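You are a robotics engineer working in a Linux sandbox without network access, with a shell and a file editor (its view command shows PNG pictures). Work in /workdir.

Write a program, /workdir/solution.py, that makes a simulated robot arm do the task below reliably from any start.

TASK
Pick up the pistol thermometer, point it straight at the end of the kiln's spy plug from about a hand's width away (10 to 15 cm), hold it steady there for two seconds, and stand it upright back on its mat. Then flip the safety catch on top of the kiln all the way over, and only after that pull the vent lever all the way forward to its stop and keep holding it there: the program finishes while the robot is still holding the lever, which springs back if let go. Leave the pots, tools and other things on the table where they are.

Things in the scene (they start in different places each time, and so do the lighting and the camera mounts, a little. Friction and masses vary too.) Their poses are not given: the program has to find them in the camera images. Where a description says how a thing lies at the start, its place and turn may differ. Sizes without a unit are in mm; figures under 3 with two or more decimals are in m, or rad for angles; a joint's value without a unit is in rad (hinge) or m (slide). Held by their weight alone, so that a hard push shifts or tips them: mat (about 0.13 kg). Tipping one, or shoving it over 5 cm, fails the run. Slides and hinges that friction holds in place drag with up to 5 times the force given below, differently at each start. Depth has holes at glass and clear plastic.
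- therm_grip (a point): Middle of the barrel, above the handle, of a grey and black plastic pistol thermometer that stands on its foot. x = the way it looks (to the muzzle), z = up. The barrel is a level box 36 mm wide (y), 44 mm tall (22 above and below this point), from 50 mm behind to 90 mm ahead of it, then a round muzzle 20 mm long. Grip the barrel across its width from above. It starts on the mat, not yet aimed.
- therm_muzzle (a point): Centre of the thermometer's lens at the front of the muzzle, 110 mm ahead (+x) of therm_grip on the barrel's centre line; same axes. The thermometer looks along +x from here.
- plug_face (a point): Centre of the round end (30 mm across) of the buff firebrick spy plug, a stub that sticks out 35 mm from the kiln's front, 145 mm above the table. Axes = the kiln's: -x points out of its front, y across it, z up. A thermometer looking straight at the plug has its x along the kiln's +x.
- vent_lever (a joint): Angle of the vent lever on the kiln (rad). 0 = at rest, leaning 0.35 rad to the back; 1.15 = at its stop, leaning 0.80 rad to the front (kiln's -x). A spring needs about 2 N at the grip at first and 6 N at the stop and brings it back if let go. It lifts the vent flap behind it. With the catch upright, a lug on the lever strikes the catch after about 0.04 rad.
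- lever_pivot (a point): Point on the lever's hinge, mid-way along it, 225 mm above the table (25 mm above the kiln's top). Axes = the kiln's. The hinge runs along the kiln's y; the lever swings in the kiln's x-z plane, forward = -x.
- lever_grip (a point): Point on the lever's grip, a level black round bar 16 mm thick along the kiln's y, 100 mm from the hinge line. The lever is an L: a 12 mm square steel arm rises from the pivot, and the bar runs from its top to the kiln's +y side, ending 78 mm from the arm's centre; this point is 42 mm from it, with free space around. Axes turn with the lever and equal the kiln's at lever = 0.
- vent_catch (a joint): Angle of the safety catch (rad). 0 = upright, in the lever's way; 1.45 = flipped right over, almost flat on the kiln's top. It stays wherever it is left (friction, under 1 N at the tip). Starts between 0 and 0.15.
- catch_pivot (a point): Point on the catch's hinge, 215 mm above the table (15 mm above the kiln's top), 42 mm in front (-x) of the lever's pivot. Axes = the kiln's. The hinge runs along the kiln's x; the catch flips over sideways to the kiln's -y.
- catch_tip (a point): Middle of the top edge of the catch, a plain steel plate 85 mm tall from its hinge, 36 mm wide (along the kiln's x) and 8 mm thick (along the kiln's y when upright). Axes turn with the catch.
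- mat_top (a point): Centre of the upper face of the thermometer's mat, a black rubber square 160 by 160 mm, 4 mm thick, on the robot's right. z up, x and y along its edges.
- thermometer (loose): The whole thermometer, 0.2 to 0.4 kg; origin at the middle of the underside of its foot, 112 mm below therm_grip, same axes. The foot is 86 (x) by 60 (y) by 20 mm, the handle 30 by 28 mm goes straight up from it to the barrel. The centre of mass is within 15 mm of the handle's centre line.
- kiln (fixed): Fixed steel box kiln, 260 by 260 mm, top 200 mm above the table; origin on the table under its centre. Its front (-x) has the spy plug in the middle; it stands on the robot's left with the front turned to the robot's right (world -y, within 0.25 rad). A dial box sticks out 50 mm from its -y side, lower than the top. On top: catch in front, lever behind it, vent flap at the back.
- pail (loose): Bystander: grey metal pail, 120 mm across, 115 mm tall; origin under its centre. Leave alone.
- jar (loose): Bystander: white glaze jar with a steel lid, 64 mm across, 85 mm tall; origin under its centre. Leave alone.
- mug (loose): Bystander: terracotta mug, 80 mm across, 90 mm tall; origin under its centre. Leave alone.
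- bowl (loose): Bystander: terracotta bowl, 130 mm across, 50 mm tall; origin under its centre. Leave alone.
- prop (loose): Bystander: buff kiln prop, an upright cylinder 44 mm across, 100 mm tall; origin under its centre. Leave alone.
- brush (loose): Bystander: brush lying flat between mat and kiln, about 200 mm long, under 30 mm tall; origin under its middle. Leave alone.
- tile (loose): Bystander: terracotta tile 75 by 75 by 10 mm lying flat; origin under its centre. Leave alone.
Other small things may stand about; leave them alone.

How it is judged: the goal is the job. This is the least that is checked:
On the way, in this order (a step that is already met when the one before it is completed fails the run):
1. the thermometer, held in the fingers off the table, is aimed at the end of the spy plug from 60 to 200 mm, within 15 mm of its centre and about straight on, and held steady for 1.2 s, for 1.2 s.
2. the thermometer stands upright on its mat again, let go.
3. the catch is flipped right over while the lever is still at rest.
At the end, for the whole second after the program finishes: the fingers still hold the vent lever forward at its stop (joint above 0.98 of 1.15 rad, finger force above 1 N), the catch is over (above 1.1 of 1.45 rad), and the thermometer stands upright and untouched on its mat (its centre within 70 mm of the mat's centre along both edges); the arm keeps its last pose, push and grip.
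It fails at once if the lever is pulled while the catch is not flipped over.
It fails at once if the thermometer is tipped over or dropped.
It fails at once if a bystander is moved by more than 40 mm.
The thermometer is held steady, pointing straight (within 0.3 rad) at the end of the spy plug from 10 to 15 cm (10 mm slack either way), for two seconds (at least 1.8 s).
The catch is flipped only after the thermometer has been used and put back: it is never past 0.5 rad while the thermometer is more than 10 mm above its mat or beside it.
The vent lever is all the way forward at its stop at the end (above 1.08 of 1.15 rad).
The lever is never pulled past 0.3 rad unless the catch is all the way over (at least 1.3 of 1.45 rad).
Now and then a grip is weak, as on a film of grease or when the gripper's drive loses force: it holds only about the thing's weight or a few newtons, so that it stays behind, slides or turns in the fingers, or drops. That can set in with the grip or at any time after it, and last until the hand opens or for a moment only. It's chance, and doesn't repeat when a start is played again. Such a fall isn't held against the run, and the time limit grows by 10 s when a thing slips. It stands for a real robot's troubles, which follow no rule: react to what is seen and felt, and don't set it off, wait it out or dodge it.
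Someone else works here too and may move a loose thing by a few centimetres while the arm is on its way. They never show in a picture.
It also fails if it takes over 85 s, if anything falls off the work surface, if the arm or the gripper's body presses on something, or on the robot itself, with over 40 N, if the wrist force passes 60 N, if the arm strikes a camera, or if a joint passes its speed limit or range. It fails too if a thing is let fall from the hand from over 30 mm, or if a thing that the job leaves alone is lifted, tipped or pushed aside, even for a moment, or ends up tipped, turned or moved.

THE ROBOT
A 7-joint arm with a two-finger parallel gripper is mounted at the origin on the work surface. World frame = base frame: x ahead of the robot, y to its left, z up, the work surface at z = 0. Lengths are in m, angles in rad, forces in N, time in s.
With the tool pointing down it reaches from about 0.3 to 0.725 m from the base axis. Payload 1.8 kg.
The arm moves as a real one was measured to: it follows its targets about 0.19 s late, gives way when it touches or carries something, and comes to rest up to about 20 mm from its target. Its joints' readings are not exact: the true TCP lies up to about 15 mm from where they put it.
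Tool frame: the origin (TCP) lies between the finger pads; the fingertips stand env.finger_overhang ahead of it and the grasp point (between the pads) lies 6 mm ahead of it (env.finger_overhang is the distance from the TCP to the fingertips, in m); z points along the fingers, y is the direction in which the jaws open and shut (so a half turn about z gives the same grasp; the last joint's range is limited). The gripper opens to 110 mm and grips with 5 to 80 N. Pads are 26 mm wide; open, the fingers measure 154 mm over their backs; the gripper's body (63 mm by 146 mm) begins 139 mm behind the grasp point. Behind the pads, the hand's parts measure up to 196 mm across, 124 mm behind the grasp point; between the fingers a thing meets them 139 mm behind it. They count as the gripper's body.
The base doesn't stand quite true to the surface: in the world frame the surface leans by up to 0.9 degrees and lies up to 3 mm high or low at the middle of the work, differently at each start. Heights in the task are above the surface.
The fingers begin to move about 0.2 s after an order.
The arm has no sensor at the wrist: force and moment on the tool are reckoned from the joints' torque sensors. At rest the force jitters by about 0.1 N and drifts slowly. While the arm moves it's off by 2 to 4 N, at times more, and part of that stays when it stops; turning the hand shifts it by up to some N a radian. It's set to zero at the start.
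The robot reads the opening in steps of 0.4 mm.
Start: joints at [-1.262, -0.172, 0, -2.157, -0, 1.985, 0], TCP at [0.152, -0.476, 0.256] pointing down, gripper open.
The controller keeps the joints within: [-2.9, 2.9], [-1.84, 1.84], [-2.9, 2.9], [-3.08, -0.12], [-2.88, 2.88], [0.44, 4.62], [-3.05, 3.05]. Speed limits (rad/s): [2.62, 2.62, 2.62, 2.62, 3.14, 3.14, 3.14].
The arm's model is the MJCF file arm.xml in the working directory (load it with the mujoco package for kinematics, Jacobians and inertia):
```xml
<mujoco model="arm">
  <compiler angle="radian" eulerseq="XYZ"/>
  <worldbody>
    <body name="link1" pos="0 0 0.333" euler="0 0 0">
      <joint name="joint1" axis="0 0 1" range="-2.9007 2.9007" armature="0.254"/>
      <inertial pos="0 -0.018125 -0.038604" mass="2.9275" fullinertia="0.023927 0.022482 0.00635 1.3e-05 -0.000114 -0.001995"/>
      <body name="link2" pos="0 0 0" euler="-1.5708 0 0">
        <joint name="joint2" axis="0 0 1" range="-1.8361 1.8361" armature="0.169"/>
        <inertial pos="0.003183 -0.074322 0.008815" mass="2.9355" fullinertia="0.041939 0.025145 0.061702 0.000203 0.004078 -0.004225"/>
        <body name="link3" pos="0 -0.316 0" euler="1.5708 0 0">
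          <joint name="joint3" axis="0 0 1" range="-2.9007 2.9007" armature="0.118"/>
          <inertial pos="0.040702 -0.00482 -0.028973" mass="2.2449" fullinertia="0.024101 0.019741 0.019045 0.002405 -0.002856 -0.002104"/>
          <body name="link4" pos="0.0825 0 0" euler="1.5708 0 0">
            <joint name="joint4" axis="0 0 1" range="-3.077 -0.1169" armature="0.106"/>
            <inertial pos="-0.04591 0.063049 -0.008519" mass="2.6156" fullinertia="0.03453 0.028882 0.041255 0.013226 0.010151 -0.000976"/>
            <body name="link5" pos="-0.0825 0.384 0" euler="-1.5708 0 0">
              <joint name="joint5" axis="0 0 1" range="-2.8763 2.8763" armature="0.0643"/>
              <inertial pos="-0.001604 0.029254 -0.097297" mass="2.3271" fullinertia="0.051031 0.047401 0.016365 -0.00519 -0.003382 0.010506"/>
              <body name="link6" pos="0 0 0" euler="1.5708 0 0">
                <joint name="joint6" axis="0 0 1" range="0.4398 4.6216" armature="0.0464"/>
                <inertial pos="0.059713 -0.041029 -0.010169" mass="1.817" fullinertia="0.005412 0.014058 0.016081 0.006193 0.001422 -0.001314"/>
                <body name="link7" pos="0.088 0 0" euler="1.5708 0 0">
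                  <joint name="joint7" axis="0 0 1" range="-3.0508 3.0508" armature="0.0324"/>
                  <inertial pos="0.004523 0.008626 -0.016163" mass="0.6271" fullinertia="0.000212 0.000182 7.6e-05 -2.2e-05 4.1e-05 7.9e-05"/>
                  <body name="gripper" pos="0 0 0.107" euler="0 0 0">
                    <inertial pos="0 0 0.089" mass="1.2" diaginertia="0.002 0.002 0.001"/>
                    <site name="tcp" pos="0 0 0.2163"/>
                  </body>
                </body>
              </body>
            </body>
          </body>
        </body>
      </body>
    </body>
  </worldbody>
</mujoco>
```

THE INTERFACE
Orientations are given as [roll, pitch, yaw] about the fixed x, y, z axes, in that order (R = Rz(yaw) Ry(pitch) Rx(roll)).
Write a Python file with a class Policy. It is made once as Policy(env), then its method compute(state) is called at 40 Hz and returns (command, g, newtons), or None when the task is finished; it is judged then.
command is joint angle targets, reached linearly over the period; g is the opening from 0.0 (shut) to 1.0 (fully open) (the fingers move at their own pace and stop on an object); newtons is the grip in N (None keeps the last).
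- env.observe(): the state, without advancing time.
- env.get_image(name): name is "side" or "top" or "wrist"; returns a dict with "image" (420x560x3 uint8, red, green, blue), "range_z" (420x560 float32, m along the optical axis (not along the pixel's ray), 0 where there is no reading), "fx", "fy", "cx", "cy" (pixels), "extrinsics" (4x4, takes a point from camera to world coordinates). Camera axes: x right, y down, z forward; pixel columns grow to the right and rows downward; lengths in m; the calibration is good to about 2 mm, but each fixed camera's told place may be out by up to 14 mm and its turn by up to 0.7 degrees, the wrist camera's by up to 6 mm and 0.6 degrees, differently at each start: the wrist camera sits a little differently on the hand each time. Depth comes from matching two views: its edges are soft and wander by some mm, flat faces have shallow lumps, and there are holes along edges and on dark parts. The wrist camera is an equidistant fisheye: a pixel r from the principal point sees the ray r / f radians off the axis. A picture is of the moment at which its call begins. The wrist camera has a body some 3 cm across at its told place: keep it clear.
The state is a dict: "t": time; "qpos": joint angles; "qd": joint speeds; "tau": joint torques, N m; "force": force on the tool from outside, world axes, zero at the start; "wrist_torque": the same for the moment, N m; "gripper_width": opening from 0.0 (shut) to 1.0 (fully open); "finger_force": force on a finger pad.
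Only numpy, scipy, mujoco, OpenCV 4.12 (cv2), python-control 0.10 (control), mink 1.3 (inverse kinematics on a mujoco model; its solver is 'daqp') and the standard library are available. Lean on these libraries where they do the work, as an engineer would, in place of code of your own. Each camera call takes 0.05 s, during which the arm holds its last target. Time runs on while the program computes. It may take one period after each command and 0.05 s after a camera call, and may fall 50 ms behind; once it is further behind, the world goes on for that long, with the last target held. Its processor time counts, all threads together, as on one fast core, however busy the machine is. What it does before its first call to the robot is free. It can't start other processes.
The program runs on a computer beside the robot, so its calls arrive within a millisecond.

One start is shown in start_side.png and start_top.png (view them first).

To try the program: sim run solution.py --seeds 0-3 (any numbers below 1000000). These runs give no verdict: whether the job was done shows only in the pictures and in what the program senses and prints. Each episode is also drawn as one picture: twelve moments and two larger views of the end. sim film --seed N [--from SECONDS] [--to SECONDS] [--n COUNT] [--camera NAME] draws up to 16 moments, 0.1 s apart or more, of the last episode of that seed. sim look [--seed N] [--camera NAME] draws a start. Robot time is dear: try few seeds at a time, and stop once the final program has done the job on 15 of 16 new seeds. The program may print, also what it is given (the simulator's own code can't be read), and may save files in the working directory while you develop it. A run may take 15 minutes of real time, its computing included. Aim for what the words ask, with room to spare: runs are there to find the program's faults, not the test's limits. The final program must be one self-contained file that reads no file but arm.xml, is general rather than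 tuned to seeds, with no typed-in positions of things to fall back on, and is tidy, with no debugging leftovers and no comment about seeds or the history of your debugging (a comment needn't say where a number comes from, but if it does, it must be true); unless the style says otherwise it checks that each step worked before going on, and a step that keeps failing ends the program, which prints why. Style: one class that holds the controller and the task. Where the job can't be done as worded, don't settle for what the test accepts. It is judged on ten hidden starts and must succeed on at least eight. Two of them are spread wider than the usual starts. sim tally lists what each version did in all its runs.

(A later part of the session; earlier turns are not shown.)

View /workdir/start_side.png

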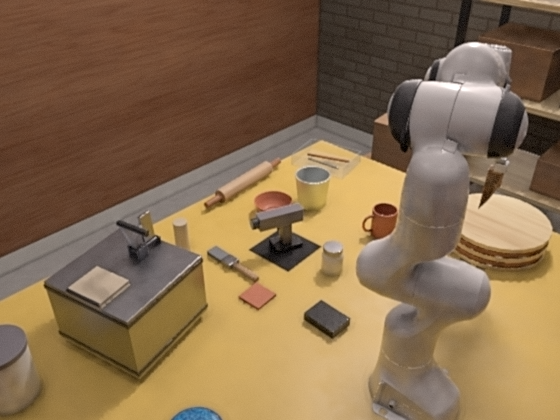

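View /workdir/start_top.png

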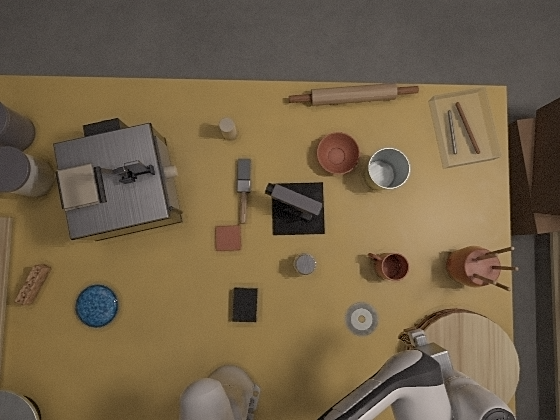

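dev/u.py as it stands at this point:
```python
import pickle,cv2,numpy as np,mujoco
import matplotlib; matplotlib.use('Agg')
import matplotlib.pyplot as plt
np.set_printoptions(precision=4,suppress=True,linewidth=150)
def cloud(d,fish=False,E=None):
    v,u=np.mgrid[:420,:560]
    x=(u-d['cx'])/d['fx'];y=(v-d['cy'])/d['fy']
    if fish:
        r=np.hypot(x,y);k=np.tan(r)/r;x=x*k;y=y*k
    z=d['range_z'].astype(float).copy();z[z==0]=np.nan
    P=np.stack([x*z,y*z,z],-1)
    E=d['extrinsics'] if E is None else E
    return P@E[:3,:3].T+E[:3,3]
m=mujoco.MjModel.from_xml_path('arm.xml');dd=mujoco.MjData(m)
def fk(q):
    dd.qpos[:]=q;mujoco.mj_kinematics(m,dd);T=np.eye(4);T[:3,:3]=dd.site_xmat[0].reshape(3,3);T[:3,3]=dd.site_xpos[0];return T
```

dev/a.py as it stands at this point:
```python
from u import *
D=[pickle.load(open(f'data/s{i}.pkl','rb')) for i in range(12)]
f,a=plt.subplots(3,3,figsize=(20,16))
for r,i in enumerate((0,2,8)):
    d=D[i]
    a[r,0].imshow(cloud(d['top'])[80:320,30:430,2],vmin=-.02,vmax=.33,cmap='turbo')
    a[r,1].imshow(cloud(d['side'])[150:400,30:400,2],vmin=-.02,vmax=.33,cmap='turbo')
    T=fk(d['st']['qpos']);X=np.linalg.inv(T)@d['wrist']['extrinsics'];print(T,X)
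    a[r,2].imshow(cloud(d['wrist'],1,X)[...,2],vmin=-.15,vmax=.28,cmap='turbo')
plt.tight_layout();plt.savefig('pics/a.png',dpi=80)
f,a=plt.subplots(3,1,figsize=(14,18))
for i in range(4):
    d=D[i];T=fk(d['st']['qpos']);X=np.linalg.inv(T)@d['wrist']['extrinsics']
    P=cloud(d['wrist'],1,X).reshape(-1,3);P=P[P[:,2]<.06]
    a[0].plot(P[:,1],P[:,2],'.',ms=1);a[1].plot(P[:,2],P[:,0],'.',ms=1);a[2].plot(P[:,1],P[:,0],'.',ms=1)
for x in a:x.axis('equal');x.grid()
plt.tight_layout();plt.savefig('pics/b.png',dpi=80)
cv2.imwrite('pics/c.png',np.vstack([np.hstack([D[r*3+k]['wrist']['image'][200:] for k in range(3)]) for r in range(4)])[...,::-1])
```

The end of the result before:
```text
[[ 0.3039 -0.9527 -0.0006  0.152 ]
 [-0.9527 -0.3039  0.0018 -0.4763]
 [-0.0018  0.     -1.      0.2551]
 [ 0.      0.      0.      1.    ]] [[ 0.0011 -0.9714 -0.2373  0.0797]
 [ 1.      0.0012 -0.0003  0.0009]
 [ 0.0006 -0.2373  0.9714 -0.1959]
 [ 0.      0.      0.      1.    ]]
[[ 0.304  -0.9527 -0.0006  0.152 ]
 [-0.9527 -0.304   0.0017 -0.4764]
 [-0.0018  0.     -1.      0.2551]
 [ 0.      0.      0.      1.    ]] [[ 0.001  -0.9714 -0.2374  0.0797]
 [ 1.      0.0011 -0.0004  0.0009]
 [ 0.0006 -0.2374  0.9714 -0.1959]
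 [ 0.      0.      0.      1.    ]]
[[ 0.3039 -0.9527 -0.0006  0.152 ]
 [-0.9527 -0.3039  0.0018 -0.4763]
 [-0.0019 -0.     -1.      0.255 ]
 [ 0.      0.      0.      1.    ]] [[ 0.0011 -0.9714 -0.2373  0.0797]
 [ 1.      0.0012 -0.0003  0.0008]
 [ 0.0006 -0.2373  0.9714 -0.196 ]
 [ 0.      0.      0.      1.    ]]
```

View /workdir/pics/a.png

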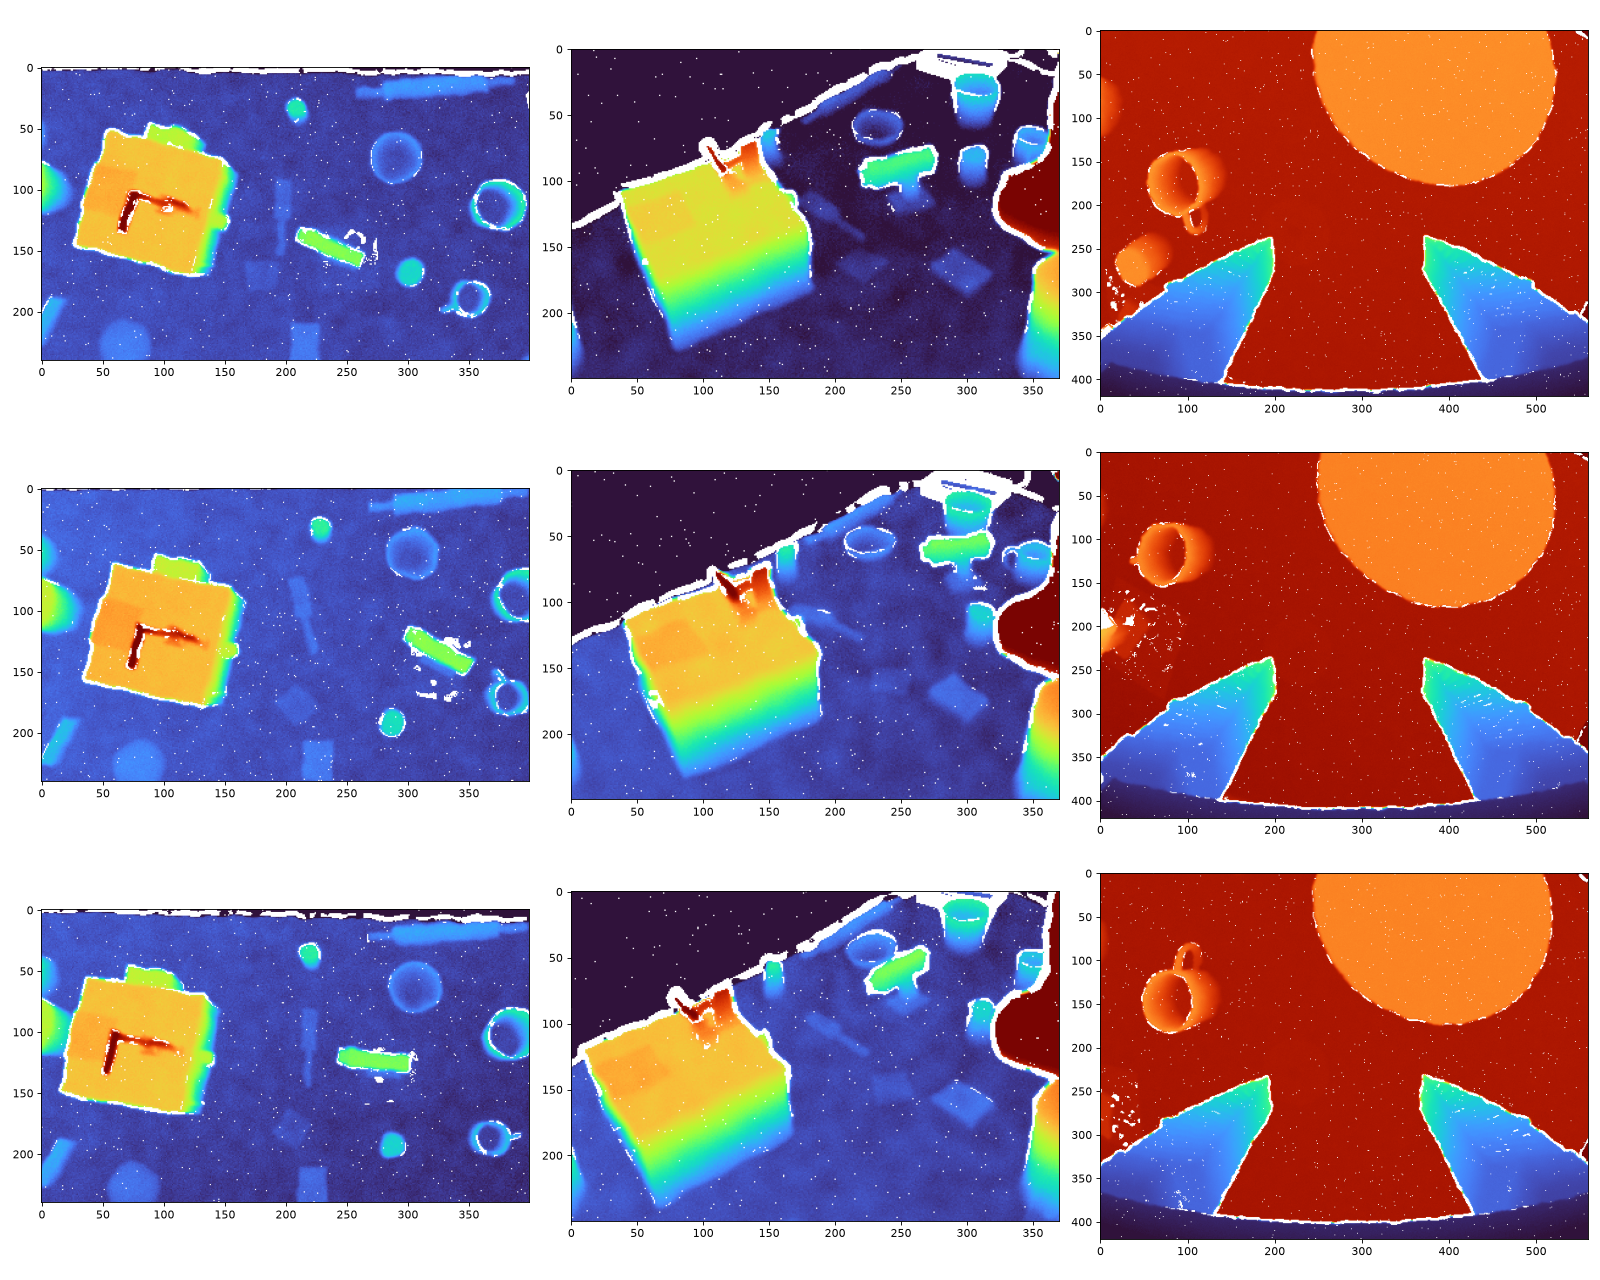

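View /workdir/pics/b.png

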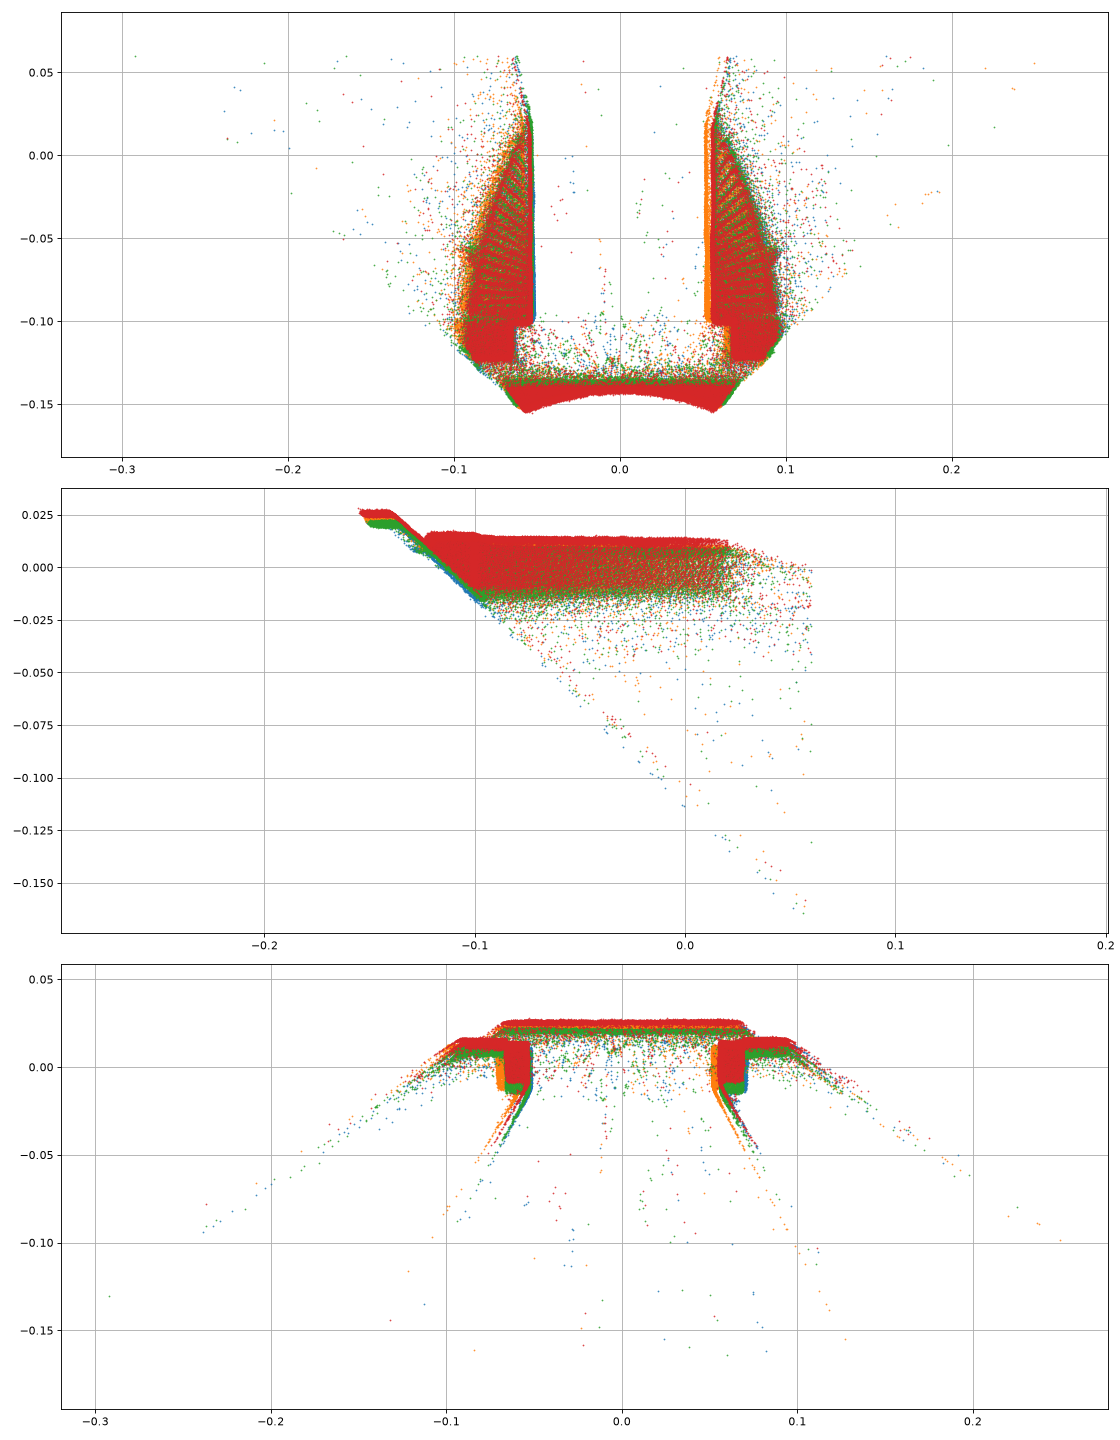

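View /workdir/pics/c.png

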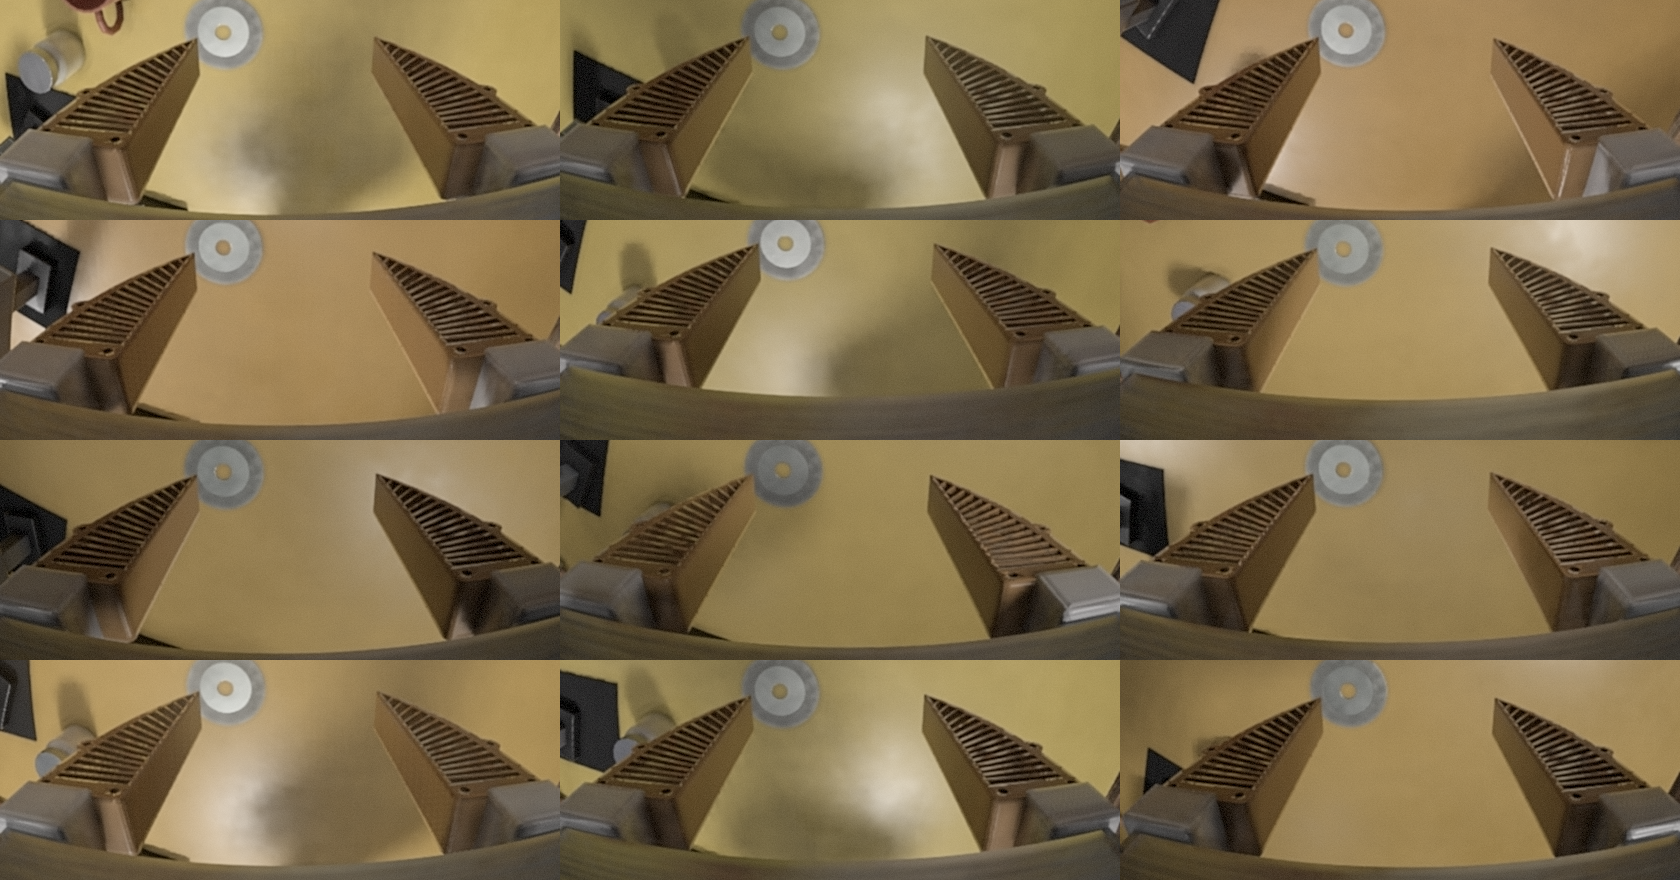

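```bash
cd /workdir; cat > dev/coarse.py <<'E'
import numpy as np, cv2
CELL=0.004; X0=np.array([0.15,-0.6]); N=(190,330)
def cloud(d):
    v,u=np.mgrid[:420,:560]
    z=d['range_z'].astype(float);ok=z>0
    P=np.stack([(u-d['cx'])/d['fx']*z,(v-d['cy'])/d['fy']*z,z],-1)[ok]
    E=d['extrinsics'];return P@E[:3,:3].T+E[:3,3]
def hmap(d):
    P=cloud(d);ij=np.round((P[:,:2]-X0)/CELL).astype(int);ok=((ij>=0)&(ij<N)).all(1);P=P[ok];ij=ij[ok]
    A=np.c_[P[:,:2],np.ones(len(P))];c=np.zeros(3)
    for tol in(.04,.015,.007,.005):
        k=abs(P[:,2]-A@c)<tol;c=np.linalg.lstsq(A[k][::7],P[k,2][::7],rcond=None)[0]
    H=np.zeros(N,np.float32);np.maximum.at(H,tuple(ij.T),(P[:,2]-A@c).astype(np.float32));return H,c
def search(M,size,yaws):
    r=int((np.hypot(*size)/2+.02)/CELL);g=np.mgrid[-r:r+1,-r:r+1]*CELL;best=(-9,)
    for y in yaws:
        dd=np.maximum(abs(g[0]*np.cos(y)+g[1]*np.sin(y))-size[0]/2,abs(-g[0]*np.sin(y)+g[1]*np.cos(y))-size[1]/2)
        K=(np.clip(-dd/CELL,-1,1)*(dd<.018)).astype(np.float32);K/=K[K>0].sum()
        S=cv2.filter2D(M.astype(np.float32),-1,K,borderType=cv2.BORDER_CONSTANT);i=np.unravel_index(S.argmax(),N)
        if S[i]>best[0]:best=(S[i],*(X0+np.array(i)*CELL),y)
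    return np.array(best)
def find(d):
    H,c=hmap(d)
    return search(H>.18,(.26,.26),np.pi/2+np.arange(-.6,.6,.04)),search((H>.12)&(H<.16),(.155,.036),np.arange(0,np.pi,.07)),c
E
cat > dev/a.py <<'E'
from u import *
import coarse,time
for i in range(12):
    t=time.time();print(*coarse.find(pickle.load(open(f'data/s{i}.pkl','rb'))['top']),time.time()-t)
E
python dev/a.py
cat dev/coarse.py > dev/survey.py; cat >> dev/survey.py <<'E'
import mujoco,mink,pickle,time
from scipy.spatial.transform import Rotation as Ro
def pose(p,yaw,pitch=0):
    T=np.eye(4);T[:3,3]=p;T[:3,:3]=Ro.from_euler('xyz',[np.pi,pitch,yaw]).as_matrix();return T
class Policy:
    def __init__(s,env):
        s.env=env;s.m=mujoco.MjModel.from_xml_path('arm.xml');s.c=mink.Configuration(s.m)
        s.ft=mink.FrameTask('tcp','site',1.,.5);s.pt=mink.PostureTask(s.m,cost=np.array([0,0,1,0,0,0,0])*.01);s.pt.set_target(np.zeros(7))
        s.gen=s.run();s.log=[];s.im={};s.g=1.;s.b=np.zeros(7);s.ki=0
    def compute(s,st):
        s.st=st
        try: next(s.gen)
        except StopIteration:
            pickle.dump((s.log,s.im),open('data/sv_%d.pkl'%time.time_ns(),'wb'));return None
        s.b+=s.ki*.025*(s.q-st['qpos'])
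        s.log.append((st,s.q.copy(),s.b.copy()));return s.q+s.b,s.g,30
    def move(s,T,dur):
        A=s.T;rv=Ro.from_matrix(T[:3,:3]@A[:3,:3].T).as_rotvec();n=int(dur*40)
        for i in range(1,n+1):
            u=i/n;u=u**3*(10-15*u+6*u*u);B=np.eye(4);B[:3,3]=A[:3,3]*(1-u)+u*T[:3,3];B[:3,:3]=Ro.from_rotvec(rv*u).as_matrix()@A[:3,:3]
            s.ft.set_target(mink.SE3.from_matrix(B))
            for _ in range(2):s.c.integrate_inplace(mink.solve_ik(s.c,[s.ft,s.pt],1.,'daqp',damping=1e-5),1.)
            s.q=s.c.q.copy();s.T=B;yield
    def snap(s,n):
        for _ in range(32):yield
        s.ki=2.
        for _ in range(50):yield
        s.ki=0
        s.im[n]=dict(st=s.env.observe(),wrist=s.env.get_image('wrist'),top=s.env.get_image('top'),side=s.env.get_image('side'))
    def run(s):
        s.q=s.st['qpos'].copy();s.c.update(s.q);s.T=s.c.get_transform_frame_to_world('tcp','site').as_matrix()
        s.im['start']=dict(st=s.env.observe(),wrist=s.env.get_image('wrist'),top=s.env.get_image('top'),side=s.env.get_image('side'))
        k,t,c=find(s.im['start']['top']);print(k,t)
        yield from s.move(pose([.38,-.35,.3],0.1),1.8)
        yield from s.move(pose([*t[1:3],.22],t[3]),1.8);yield from s.snap('t1')
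        yield from s.move(pose([*t[1:3],.18],t[3]),.8);yield from s.snap('t2')
        def K(x,y,z):return [k[1]+x*np.cos(k[3])-y*np.sin(k[3]),k[2]+x*np.sin(k[3])+y*np.cos(k[3]),z]
        yield from s.move(pose([*t[1:3],.25],t[3]),.8)
        yield from s.move(pose(K(-.29,0,.25),k[3]),1.5);yield from s.snap('k1')
        yield from s.move(pose(K(-.25,0,.38),k[3]),1.2)
        yield from s.move(pose(K(-.08,0,.38),k[3]),1.2);yield from s.snap('k2')
        yield from s.move(pose(K(-.03,.04,.39),k[3]-np.pi/2),1.8);yield from s.snap('k3')
E
sim run dev/survey.py --seeds 0-2; ls data pics
```

```text
[0.9246 0.582  0.292  1.3308] [ 0.8918  0.486  -0.1     1.19  ] [-0.0055  0.0088  0.008 ] 0.27777981758117676
[0.9099 0.554  0.372  1.7708] [ 0.8465  0.426  -0.116   1.61  ] [-0.0154  0.0087  0.0003] 0.27178120613098145
[0.923  0.55   0.296  1.3708] [ 0.9297  0.518  -0.32    1.05  ] [0.0039 0.0138 0.0081] 0.23738646507263184
[0.9184 0.526  0.28   1.6108] [ 0.9222  0.478  -0.244   1.47  ] [ 0.0111 -0.0049 -0.0017] 0.2466566562652588
[0.9176 0.59   0.34   1.4508] [ 0.915  0.59  -0.24   1.12 ] [-0.0017  0.0127 -0.0092] 0.26085972785949707
[0.9148 0.594  0.316  1.3308] [ 0.926  0.678 -0.132  1.47 ] [-0.0118 -0.0007 -0.0016] 0.26094722747802734
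[0.9176 0.562  0.296  1.5308] [ 0.8873  0.482  -0.168   1.89  ] [-0.0085 -0.0046  0.0098] 0.2739579677581787
[0.9054 0.55   0.348  1.7308] [ 0.9168  0.53   -0.264   1.33  ] [-0.0067 -0.0039  0.0092] 0.2485806941986084
[0.9128 0.566  0.344  1.4508] [ 0.9501  0.554  -0.184   1.47  ] [ 0.0152  0.0113 -0.0051] 0.2499096393585205
[0.9157 0.606  0.3    1.6908] [ 0.9532  0.582  -0.232   1.33  ] [-0.0085 -0.0074  0.0047] 0.28200650215148926
[0.916  0.594  0.288  1.4108] [ 0.9311  0.542  -0.184   1.54  ] [-0.0161  0.0153  0.0068] 0.30452418327331543
[0.917  0.514  0.316  1.3308] [ 0.9029  0.43   -0.08    1.47  ] [-0.0022 -0.0052 -0.0123] 0.2925143241882324
seed 0: ran (23.62 s, 0.27 s of it while the program computed)
  peaks (forces smoothed over 0.04 s; joint_speed as a share of its limit): {'wrist_N': 1.28, 'joint_speed': 0.54}
  printed:
    [0.92462474 0.582      0.292      1.33079633] [ 0.89175808  0.486      -0.1         1.19      ]
seed 1: ran (23.57 s, 0.23 s of it while the program computed)
  peaks (forces smoothed over 0.04 s; joint_speed as a share of its limit): {'wrist_N': 1.37, 'joint_speed': 0.54}
  printed:
    [0.90986115 0.554      0.372      1.77079633] [ 0.84647661  0.426      -0.116       1.61      ]
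seed 2: ran (23.64 s, 0.29 s of it while the program computed)
  peaks (forces smoothed over 0.04 s; joint_speed as a share of its limit): {'wrist_N': 1.74, 'joint_speed': 0.55}
  printed:
    [0.92304528 0.55       0.296      1.37079633] [ 0.92965198  0.518      -0.32        1.05      ]
seed 0 drawn, picture: /workdir/pics/film_15_0.png
seed 1 drawn, picture: /workdir/pics/film_15_1.png
seed 2 drawn, picture: /workdir/pics/film_15_2.png
3 run
data:
s0.pkl
s1.pkl
s10.pkl
s11.pkl
s2.pkl
s3.pkl
s4.pkl
s5.pkl
s6.pkl
s7.pkl
s8.pkl
s9.pkl
sv_1799188728080485783.pkl
sv_1799188728162801862.pkl
sv_1799188728166148124.pkl

pics:
a.png
b.png
c.png
film_15_0.png
film_15_1.png
film_15_2.png
look_1.png
m_side.png
m_top.png
```

```bash
cd /workdir; cat > dev/a.py <<'E'
from u import *
import glob
S=[pickle.load(open(f,'rb')) for f in sorted(glob.glob('data/sv_*'))]
rows=[]
for n in('t1','t2','k1','k2','k3'):
    r=[]
    for L,I in S[:2]:
        d=I[n]['wrist'];z=cloud(d,1)[...,2]
        r+=[d['image'],(plt.cm.turbo(z/.33)[...,:3]*255).astype(np.uint8)]
        print((np.linalg.inv(fk(I[n]['st']['qpos']))@d['extrinsics'])[:3].ravel())
    rows.append(np.hstack(r))
cv2.imwrite('pics/a.png',np.vstack(rows)[...,::-1])
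f,a=plt.subplots(5,1,figsize=(20,18))
L=S[0][0];t=np.array([l[0]['t'] for l in L]);q=np.array([l[0]['qpos'] for l in L]);r=np.array([l[1] for l in L]);b=np.array([l[2] for l in L])
rd=np.stack([np.interp(t-.19,t,r[:,j]) for j in range(7)],1)
a[0].plot(t,r);a[1].plot(t,rd-q);a[1].legend(range(1,8));a[2].plot(t,b);a[3].plot(t,[(fk(x)-fk(y))[:3,3]*1e3 for x,y in zip(rd,q)]);a[4].plot(t,[l[0]['force'] for l in L])
for x in a:x.grid()
plt.tight_layout();plt.savefig('pics/b.png',dpi=80)
E
python dev/a.py
```

View /workdir/pics/a.png

View /workdir/pics/b.png

```text
[ 0.0011 -0.9714 -0.2374  0.0797  1.      0.0012 -0.0003  0.0009  0.0006 -0.2374  0.9714 -0.1959]
[ 0.0011 -0.9714 -0.2374  0.0797  1.      0.0012 -0.0004  0.0008  0.0006 -0.2374  0.9714 -0.1959]
[ 0.0012 -0.9714 -0.2374  0.0798  1.      0.0013 -0.0003  0.0009  0.0006 -0.2374  0.9714 -0.1959]
[ 0.0011 -0.9714 -0.2374  0.0797  1.      0.0012 -0.0003  0.0008  0.0006 -0.2374  0.9714 -0.1959]
[ 0.0011 -0.9714 -0.2374  0.0797  1.      0.0012 -0.0003  0.0009  0.0005 -0.2374  0.9714 -0.196 ]
[ 0.0011 -0.9714 -0.2374  0.0797  1.      0.0012 -0.0003  0.0008  0.0006 -0.2374  0.9714 -0.1959]
[ 0.0012 -0.9714 -0.2374  0.0798  1.      0.0013 -0.0003  0.0008  0.0006 -0.2374  0.9714 -0.1959]
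[ 0.0011 -0.9714 -0.2374  0.0797  1.      0.0012 -0.0003  0.0008  0.0006 -0.2374  0.9714 -0.1959]
[ 0.001  -0.9714 -0.2374  0.0797  1.      0.0011 -0.0003  0.0009  0.0006 -0.2374  0.9714 -0.1959]
[ 0.0011 -0.9714 -0.2374  0.0797  1.      0.0012 -0.0003  0.0008  0.0006 -0.2374  0.9714 -0.1959]
```

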